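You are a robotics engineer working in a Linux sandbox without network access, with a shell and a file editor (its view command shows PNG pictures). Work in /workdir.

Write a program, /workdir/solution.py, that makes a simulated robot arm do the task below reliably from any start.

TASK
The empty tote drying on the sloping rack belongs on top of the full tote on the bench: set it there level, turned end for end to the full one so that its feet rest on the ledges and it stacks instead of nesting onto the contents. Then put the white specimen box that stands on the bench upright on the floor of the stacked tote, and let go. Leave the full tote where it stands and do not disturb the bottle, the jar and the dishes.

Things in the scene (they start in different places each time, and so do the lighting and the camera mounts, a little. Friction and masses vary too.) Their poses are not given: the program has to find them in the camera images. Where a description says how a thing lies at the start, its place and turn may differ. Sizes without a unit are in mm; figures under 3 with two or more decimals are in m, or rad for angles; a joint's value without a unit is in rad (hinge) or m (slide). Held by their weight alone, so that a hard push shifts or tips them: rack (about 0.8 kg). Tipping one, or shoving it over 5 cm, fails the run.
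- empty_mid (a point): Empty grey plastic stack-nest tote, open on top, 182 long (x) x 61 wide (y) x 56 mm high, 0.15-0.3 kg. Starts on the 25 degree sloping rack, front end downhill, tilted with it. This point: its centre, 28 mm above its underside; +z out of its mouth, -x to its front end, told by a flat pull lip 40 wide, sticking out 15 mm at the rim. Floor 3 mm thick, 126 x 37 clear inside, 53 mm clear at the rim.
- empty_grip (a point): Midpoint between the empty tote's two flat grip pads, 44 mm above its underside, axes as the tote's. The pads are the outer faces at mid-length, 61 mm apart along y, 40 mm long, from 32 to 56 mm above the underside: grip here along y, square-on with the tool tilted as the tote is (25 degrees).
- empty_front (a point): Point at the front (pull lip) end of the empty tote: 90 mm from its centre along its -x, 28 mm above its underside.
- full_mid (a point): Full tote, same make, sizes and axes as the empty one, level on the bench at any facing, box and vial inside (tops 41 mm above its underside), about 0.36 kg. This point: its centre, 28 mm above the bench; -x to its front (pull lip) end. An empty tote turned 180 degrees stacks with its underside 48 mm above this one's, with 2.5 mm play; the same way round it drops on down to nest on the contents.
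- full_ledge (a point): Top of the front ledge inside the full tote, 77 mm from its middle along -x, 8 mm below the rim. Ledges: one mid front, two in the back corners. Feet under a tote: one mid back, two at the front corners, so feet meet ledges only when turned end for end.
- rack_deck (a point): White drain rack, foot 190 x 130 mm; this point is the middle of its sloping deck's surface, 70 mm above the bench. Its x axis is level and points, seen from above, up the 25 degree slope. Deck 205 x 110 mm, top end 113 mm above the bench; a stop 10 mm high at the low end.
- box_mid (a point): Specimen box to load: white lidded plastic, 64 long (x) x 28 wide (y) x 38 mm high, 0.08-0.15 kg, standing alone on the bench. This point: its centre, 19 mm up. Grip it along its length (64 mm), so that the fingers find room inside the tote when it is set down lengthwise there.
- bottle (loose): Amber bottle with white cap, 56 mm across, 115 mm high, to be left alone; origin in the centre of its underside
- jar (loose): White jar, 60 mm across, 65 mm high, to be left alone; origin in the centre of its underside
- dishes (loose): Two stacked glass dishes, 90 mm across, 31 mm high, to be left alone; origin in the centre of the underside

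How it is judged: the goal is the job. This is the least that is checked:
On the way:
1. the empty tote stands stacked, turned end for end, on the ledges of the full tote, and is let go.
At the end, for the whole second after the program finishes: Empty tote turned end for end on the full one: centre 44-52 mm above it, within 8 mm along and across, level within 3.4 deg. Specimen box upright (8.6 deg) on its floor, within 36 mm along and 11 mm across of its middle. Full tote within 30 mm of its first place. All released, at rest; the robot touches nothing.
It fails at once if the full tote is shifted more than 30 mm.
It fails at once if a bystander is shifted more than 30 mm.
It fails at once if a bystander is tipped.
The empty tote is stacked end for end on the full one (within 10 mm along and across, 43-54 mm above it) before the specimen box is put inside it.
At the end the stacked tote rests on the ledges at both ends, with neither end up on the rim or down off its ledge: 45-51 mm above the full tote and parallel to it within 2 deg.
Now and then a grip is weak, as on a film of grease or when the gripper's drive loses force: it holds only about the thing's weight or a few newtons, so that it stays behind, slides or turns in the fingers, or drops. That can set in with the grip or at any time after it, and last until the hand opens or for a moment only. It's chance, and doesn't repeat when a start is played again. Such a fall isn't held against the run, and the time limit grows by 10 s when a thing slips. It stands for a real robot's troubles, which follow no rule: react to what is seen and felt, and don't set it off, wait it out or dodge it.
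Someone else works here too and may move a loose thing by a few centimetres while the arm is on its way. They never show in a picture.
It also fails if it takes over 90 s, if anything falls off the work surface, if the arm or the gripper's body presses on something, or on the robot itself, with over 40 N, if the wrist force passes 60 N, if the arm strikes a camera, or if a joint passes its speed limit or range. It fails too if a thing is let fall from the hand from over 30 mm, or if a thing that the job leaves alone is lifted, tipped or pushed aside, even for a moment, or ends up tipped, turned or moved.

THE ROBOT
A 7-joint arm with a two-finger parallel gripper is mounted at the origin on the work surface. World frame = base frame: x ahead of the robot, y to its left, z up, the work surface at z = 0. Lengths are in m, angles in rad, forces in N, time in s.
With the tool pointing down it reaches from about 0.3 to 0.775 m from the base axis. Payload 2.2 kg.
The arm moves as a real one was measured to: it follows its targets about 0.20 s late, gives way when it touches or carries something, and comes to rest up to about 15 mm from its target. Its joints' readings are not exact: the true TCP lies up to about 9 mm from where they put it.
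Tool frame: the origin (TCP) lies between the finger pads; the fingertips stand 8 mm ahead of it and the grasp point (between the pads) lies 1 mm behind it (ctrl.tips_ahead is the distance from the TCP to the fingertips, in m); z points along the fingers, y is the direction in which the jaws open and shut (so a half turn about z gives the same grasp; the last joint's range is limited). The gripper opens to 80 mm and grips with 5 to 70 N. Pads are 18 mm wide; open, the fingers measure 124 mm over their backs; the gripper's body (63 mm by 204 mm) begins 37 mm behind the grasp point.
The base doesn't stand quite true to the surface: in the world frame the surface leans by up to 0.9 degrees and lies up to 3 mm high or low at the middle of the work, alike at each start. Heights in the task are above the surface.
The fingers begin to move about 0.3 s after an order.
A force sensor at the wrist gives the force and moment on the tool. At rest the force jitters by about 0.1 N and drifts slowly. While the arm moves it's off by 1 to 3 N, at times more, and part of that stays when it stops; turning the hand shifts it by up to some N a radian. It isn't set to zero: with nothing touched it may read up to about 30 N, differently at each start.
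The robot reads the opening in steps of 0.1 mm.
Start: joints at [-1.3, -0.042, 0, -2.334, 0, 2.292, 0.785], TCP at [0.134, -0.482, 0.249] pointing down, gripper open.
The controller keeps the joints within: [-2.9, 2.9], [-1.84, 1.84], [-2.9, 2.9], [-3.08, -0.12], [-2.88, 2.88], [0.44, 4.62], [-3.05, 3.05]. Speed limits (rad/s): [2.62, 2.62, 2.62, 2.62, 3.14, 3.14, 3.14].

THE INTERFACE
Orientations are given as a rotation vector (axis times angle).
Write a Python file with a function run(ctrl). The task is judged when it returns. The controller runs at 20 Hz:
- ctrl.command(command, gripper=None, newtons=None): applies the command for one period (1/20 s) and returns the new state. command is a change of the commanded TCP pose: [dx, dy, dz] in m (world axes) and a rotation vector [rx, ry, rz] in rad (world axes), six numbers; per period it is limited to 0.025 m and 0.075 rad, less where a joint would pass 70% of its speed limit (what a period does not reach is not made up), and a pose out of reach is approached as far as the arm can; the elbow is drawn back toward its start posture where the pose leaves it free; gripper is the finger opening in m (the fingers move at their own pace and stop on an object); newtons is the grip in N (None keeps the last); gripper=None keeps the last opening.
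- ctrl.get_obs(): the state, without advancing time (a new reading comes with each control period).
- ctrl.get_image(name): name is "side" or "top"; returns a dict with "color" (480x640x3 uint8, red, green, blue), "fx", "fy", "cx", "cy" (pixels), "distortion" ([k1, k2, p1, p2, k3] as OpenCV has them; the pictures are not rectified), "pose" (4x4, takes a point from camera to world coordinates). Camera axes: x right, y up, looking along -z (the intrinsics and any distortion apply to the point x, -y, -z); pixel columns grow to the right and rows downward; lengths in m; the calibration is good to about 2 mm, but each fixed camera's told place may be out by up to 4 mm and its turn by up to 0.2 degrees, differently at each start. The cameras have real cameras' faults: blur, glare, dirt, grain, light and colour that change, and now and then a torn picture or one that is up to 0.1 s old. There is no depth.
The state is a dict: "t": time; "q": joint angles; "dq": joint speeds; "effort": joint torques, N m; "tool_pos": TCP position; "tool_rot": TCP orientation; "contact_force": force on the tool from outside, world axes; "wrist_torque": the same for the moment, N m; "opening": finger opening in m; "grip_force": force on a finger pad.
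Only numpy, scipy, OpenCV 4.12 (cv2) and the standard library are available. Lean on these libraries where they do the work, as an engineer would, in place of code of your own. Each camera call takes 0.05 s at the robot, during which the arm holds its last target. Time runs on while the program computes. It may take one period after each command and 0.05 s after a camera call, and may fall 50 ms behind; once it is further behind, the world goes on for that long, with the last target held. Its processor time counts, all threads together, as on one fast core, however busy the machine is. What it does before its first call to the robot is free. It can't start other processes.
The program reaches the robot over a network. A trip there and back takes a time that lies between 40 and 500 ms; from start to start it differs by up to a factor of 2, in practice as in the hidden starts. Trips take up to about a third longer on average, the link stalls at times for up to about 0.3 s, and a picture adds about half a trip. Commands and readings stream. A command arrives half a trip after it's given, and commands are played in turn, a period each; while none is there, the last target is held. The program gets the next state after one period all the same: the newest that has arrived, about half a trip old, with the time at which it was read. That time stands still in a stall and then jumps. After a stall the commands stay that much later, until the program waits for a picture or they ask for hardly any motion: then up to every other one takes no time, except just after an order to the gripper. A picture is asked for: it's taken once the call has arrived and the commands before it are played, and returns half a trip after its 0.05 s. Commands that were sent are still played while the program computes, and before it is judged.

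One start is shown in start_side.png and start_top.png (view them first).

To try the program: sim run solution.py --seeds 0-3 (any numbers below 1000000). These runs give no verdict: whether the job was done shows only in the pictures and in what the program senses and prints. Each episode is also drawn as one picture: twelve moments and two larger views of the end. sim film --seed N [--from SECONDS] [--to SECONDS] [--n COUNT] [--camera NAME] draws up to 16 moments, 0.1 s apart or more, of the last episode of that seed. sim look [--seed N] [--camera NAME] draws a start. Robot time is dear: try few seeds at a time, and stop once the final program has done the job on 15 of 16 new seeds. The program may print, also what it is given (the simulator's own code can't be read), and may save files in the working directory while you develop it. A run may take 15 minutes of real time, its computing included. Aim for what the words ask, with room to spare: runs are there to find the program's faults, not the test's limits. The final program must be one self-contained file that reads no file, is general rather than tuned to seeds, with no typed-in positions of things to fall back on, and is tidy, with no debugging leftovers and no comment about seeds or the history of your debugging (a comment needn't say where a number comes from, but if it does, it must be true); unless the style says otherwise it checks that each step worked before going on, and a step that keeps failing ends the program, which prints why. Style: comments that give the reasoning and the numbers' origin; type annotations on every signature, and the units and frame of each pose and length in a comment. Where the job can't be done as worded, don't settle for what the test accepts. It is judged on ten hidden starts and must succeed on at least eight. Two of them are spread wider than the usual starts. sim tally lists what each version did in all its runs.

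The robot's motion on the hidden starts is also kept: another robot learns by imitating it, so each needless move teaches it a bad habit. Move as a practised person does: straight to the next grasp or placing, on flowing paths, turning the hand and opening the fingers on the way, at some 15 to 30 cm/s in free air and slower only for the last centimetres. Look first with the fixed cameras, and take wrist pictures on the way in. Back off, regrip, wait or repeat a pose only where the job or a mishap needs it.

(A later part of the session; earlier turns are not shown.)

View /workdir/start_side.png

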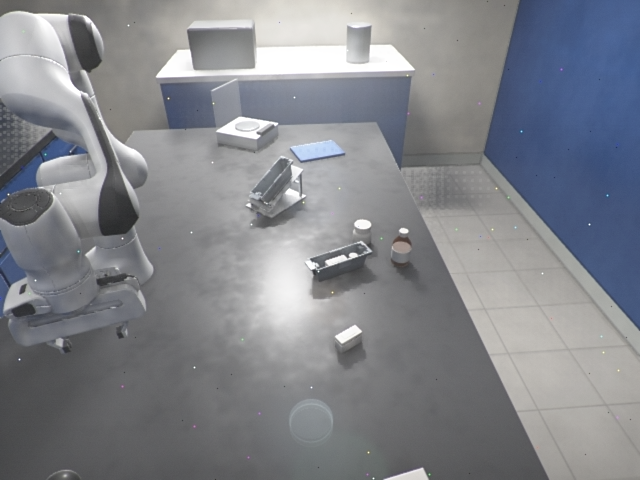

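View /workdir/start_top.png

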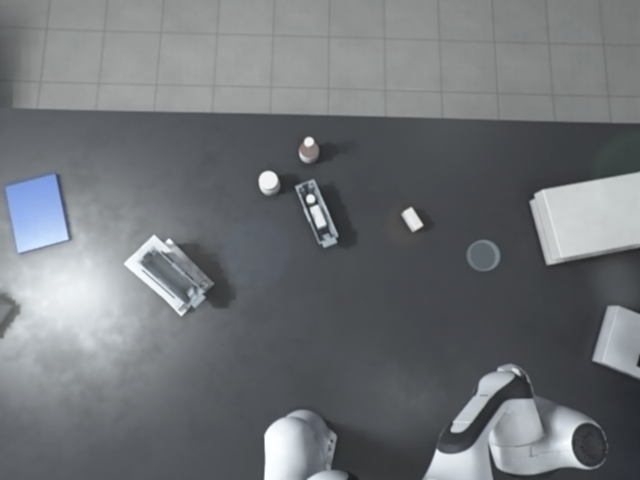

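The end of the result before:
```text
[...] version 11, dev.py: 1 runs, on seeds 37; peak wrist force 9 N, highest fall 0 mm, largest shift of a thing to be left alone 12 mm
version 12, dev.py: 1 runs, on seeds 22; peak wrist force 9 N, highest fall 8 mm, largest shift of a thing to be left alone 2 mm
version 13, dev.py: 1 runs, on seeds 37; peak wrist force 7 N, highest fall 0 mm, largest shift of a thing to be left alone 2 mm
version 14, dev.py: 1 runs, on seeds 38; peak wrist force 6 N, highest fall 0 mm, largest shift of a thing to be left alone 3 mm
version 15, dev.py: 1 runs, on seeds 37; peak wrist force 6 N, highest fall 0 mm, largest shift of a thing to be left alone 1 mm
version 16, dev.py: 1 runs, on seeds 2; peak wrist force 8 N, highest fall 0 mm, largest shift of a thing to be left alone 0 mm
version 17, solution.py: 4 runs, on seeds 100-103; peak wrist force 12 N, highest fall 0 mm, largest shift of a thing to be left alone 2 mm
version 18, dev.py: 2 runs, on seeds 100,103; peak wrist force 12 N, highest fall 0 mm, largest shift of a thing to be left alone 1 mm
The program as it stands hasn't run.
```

```bash
cd /workdir && export OPENBLAS_NUM_THREADS=1 && sim run solution.py --seeds 200-203
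```

```text
seed 200: ran (29.56 s, 1.72 s of it while the program computed)
  peaks (forces smoothed over 0.04 s; joint_speed as a share of its limit): {'wrist_N': 5.55, 'joint_speed': 0.51}
  printed:
     15.2 s  tote set down
     28.2 s  done: the totes are stacked and the box stands inside
seed 201: ran (31.55 s, 2.18 s of it while the program computed)
  peaks (forces smoothed over 0.04 s; joint_speed as a share of its limit): {'wrist_N': 6.24, 'joint_speed': 0.51}
  printed:
     17.2 s  tote set down
     30.2 s  done: the totes are stacked and the box stands inside
seed 202: ran (31.44 s, 1.95 s of it while the program computed)
  peaks (forces smoothed over 0.04 s; joint_speed as a share of its limit): {'wrist_N': 6.9, 'joint_speed': 0.51}
  printed:
     17.1 s  tote set down
     30.0 s  done: the totes are stacked and the box stands inside
seed 203: ran (34.68 s, 2.06 s of it while the program computed)
  peaks (forces smoothed over 0.04 s; joint_speed as a share of its limit): {'wrist_N': 5.17, 'joint_speed': 0.52}; upsets: ['box was moved 23 mm at 20.9 s']
  printed:
     18.6 s  tote set down
     22.2 s  the box has moved
     33.2 s  done: the totes are stacked and the box stands inside
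seed 200 drawn, picture: /workdir/pics/film_62_200.png
seed 201 drawn, picture: /workdir/pics/film_62_201.png
seed 202 drawn, picture: /workdir/pics/film_62_202.png
seed 203 drawn, picture: /workdir/pics/film_62_203.png
4 run
```

View /workdir/pics/film_62_200.png

View /workdir/pics/film_62_201.png

View /workdir/pics/film_62_202.png

View /workdir/pics/film_62_203.png

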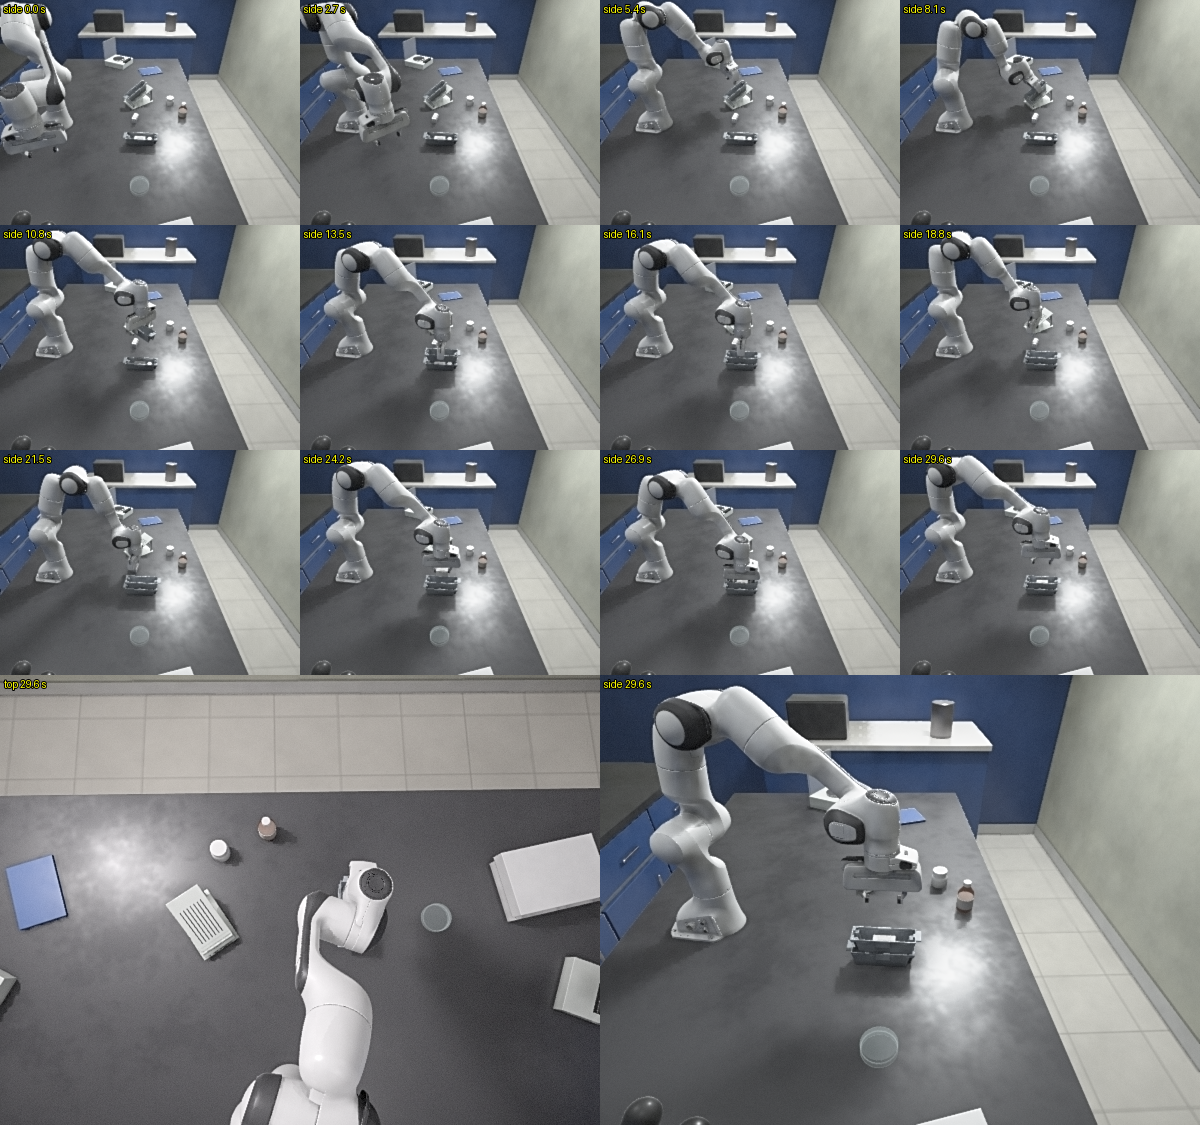

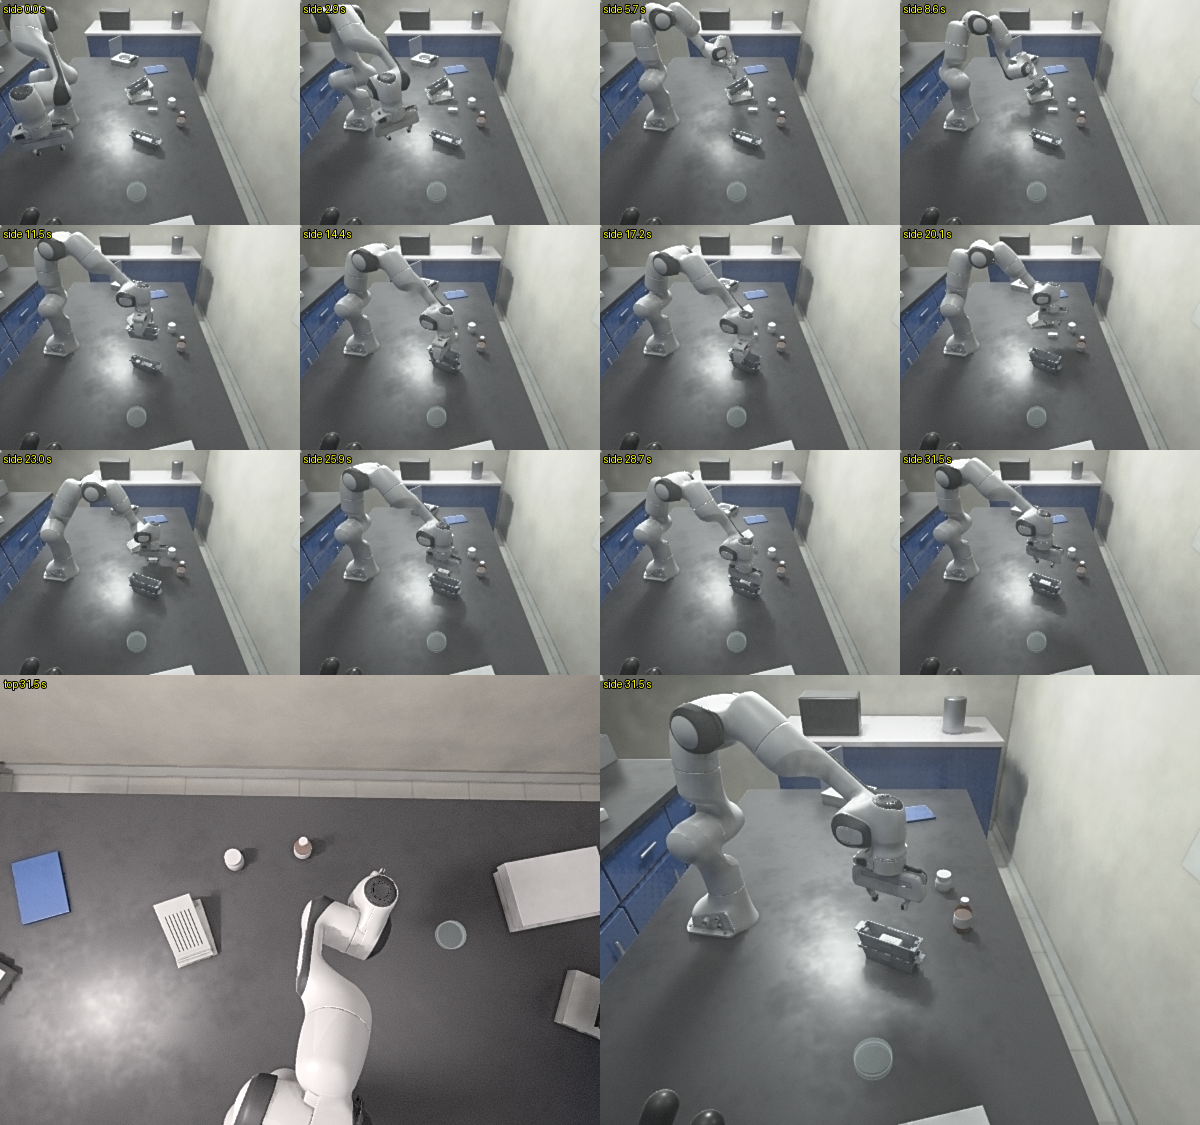

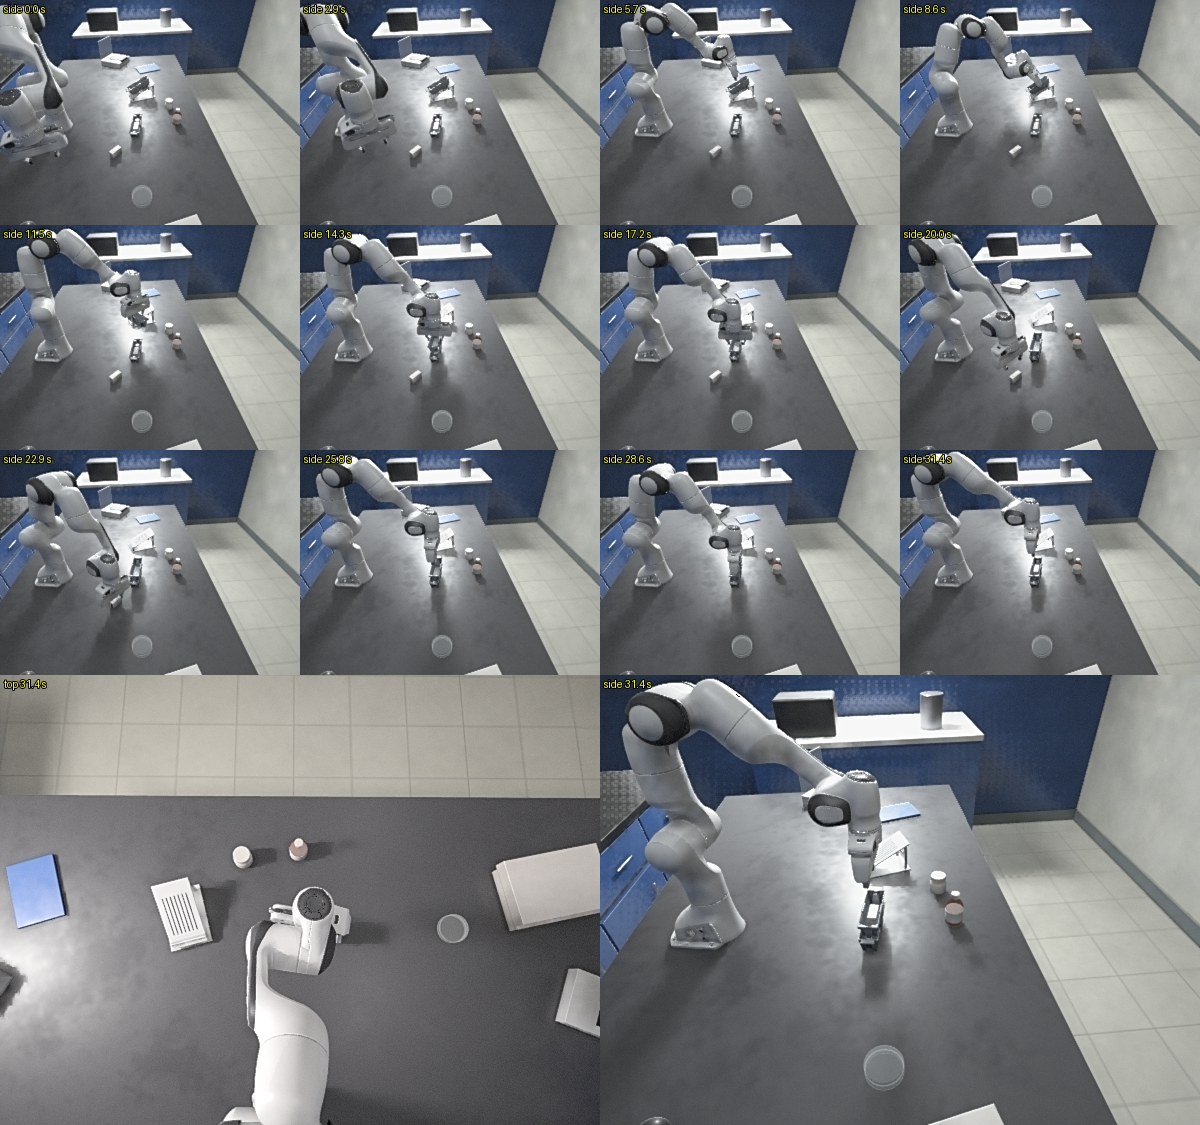

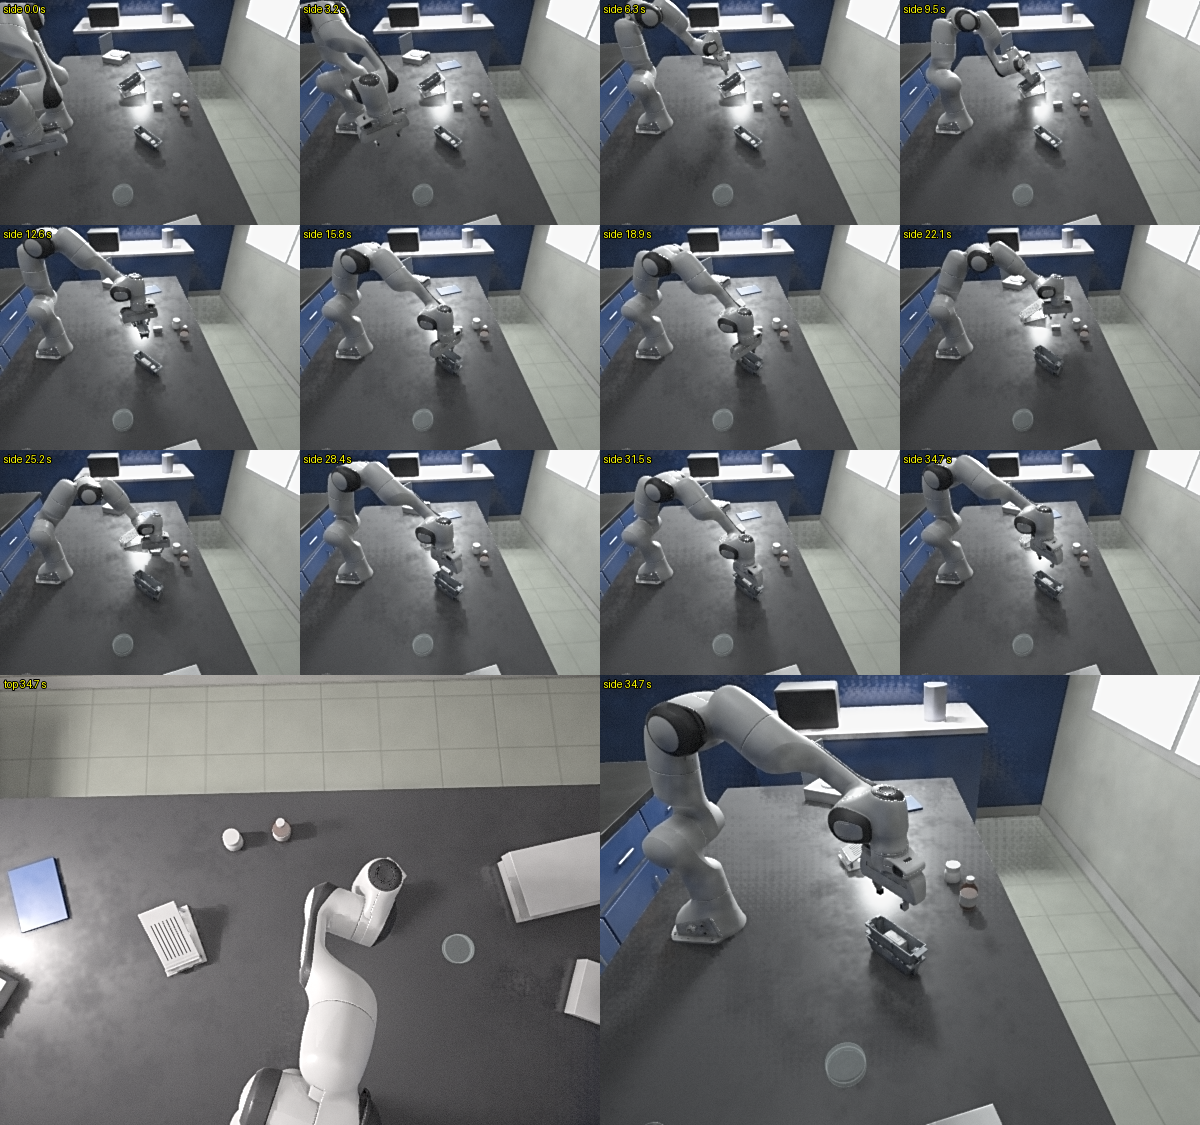

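```bash
cd /workdir && export OPENBLAS_NUM_THREADS=1 && sim run solution.py --seeds 204-207
```

```text
seed 204: ran (32.28 s, 2.2 s of it while the program computed)
  peaks (forces smoothed over 0.04 s; joint_speed as a share of its limit): {'wrist_N': 6.19, 'joint_speed': 0.51}
  printed:
     17.7 s  tote set down
     30.9 s  done: the totes are stacked and the box stands inside
seed 205: ran (49.0 s, 2.87 s of it while the program computed)
  peaks (forces smoothed over 0.04 s; joint_speed as a share of its limit): {'wrist_N': 7.72, 'joint_speed': 0.47}; upsets: ['box was moved 21 mm at 4.5 s']
  printed:
      0.6 s  no room for the hand at the box: shifting it
      6.0 s  the box has moved
     25.2 s  the tote stopped short of the ledges
     29.7 s  the tote stopped short of the ledges
     34.4 s  tote set down
     47.6 s  done: the totes are stacked and the box stands inside
seed 206: ran (40.77 s, 3.0 s of it while the program computed)
  peaks (forces smoothed over 0.04 s; joint_speed as a share of its limit): {'wrist_N': 5.11, 'joint_speed': 0.5}; upsets: ['box was moved 22 mm at 20.3 s']
  printed:
     17.8 s  tote set down
     22.7 s  looking for the box again
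     29.2 s  the box has moved
     39.4 s  done: the totes are stacked and the box stands inside
seed 207: ran (34.93 s, 2.73 s of it while the program computed)
  peaks (forces smoothed over 0.04 s; joint_speed as a share of its limit): {'wrist_N': 3.33, 'joint_speed': 0.45}; upsets: ['box was moved 16 mm at 3.3 s']
  printed:
     15.1 s  the tote has shifted in the fingers
     19.7 s  tote set down
     23.1 s  the box has moved
     33.5 s  done: the totes are stacked and the box stands inside
seed 204 drawn, picture: /workdir/pics/film_66_204.png
seed 205 drawn, picture: /workdir/pics/film_66_205.png
seed 206 drawn, picture: /workdir/pics/film_66_206.png
seed 207 drawn, picture: /workdir/pics/film_66_207.png
4 run
```

View /workdir/pics/film_66_204.png

View /workdir/pics/film_66_205.png

View /workdir/pics/film_66_206.png

View /workdir/pics/film_66_207.png

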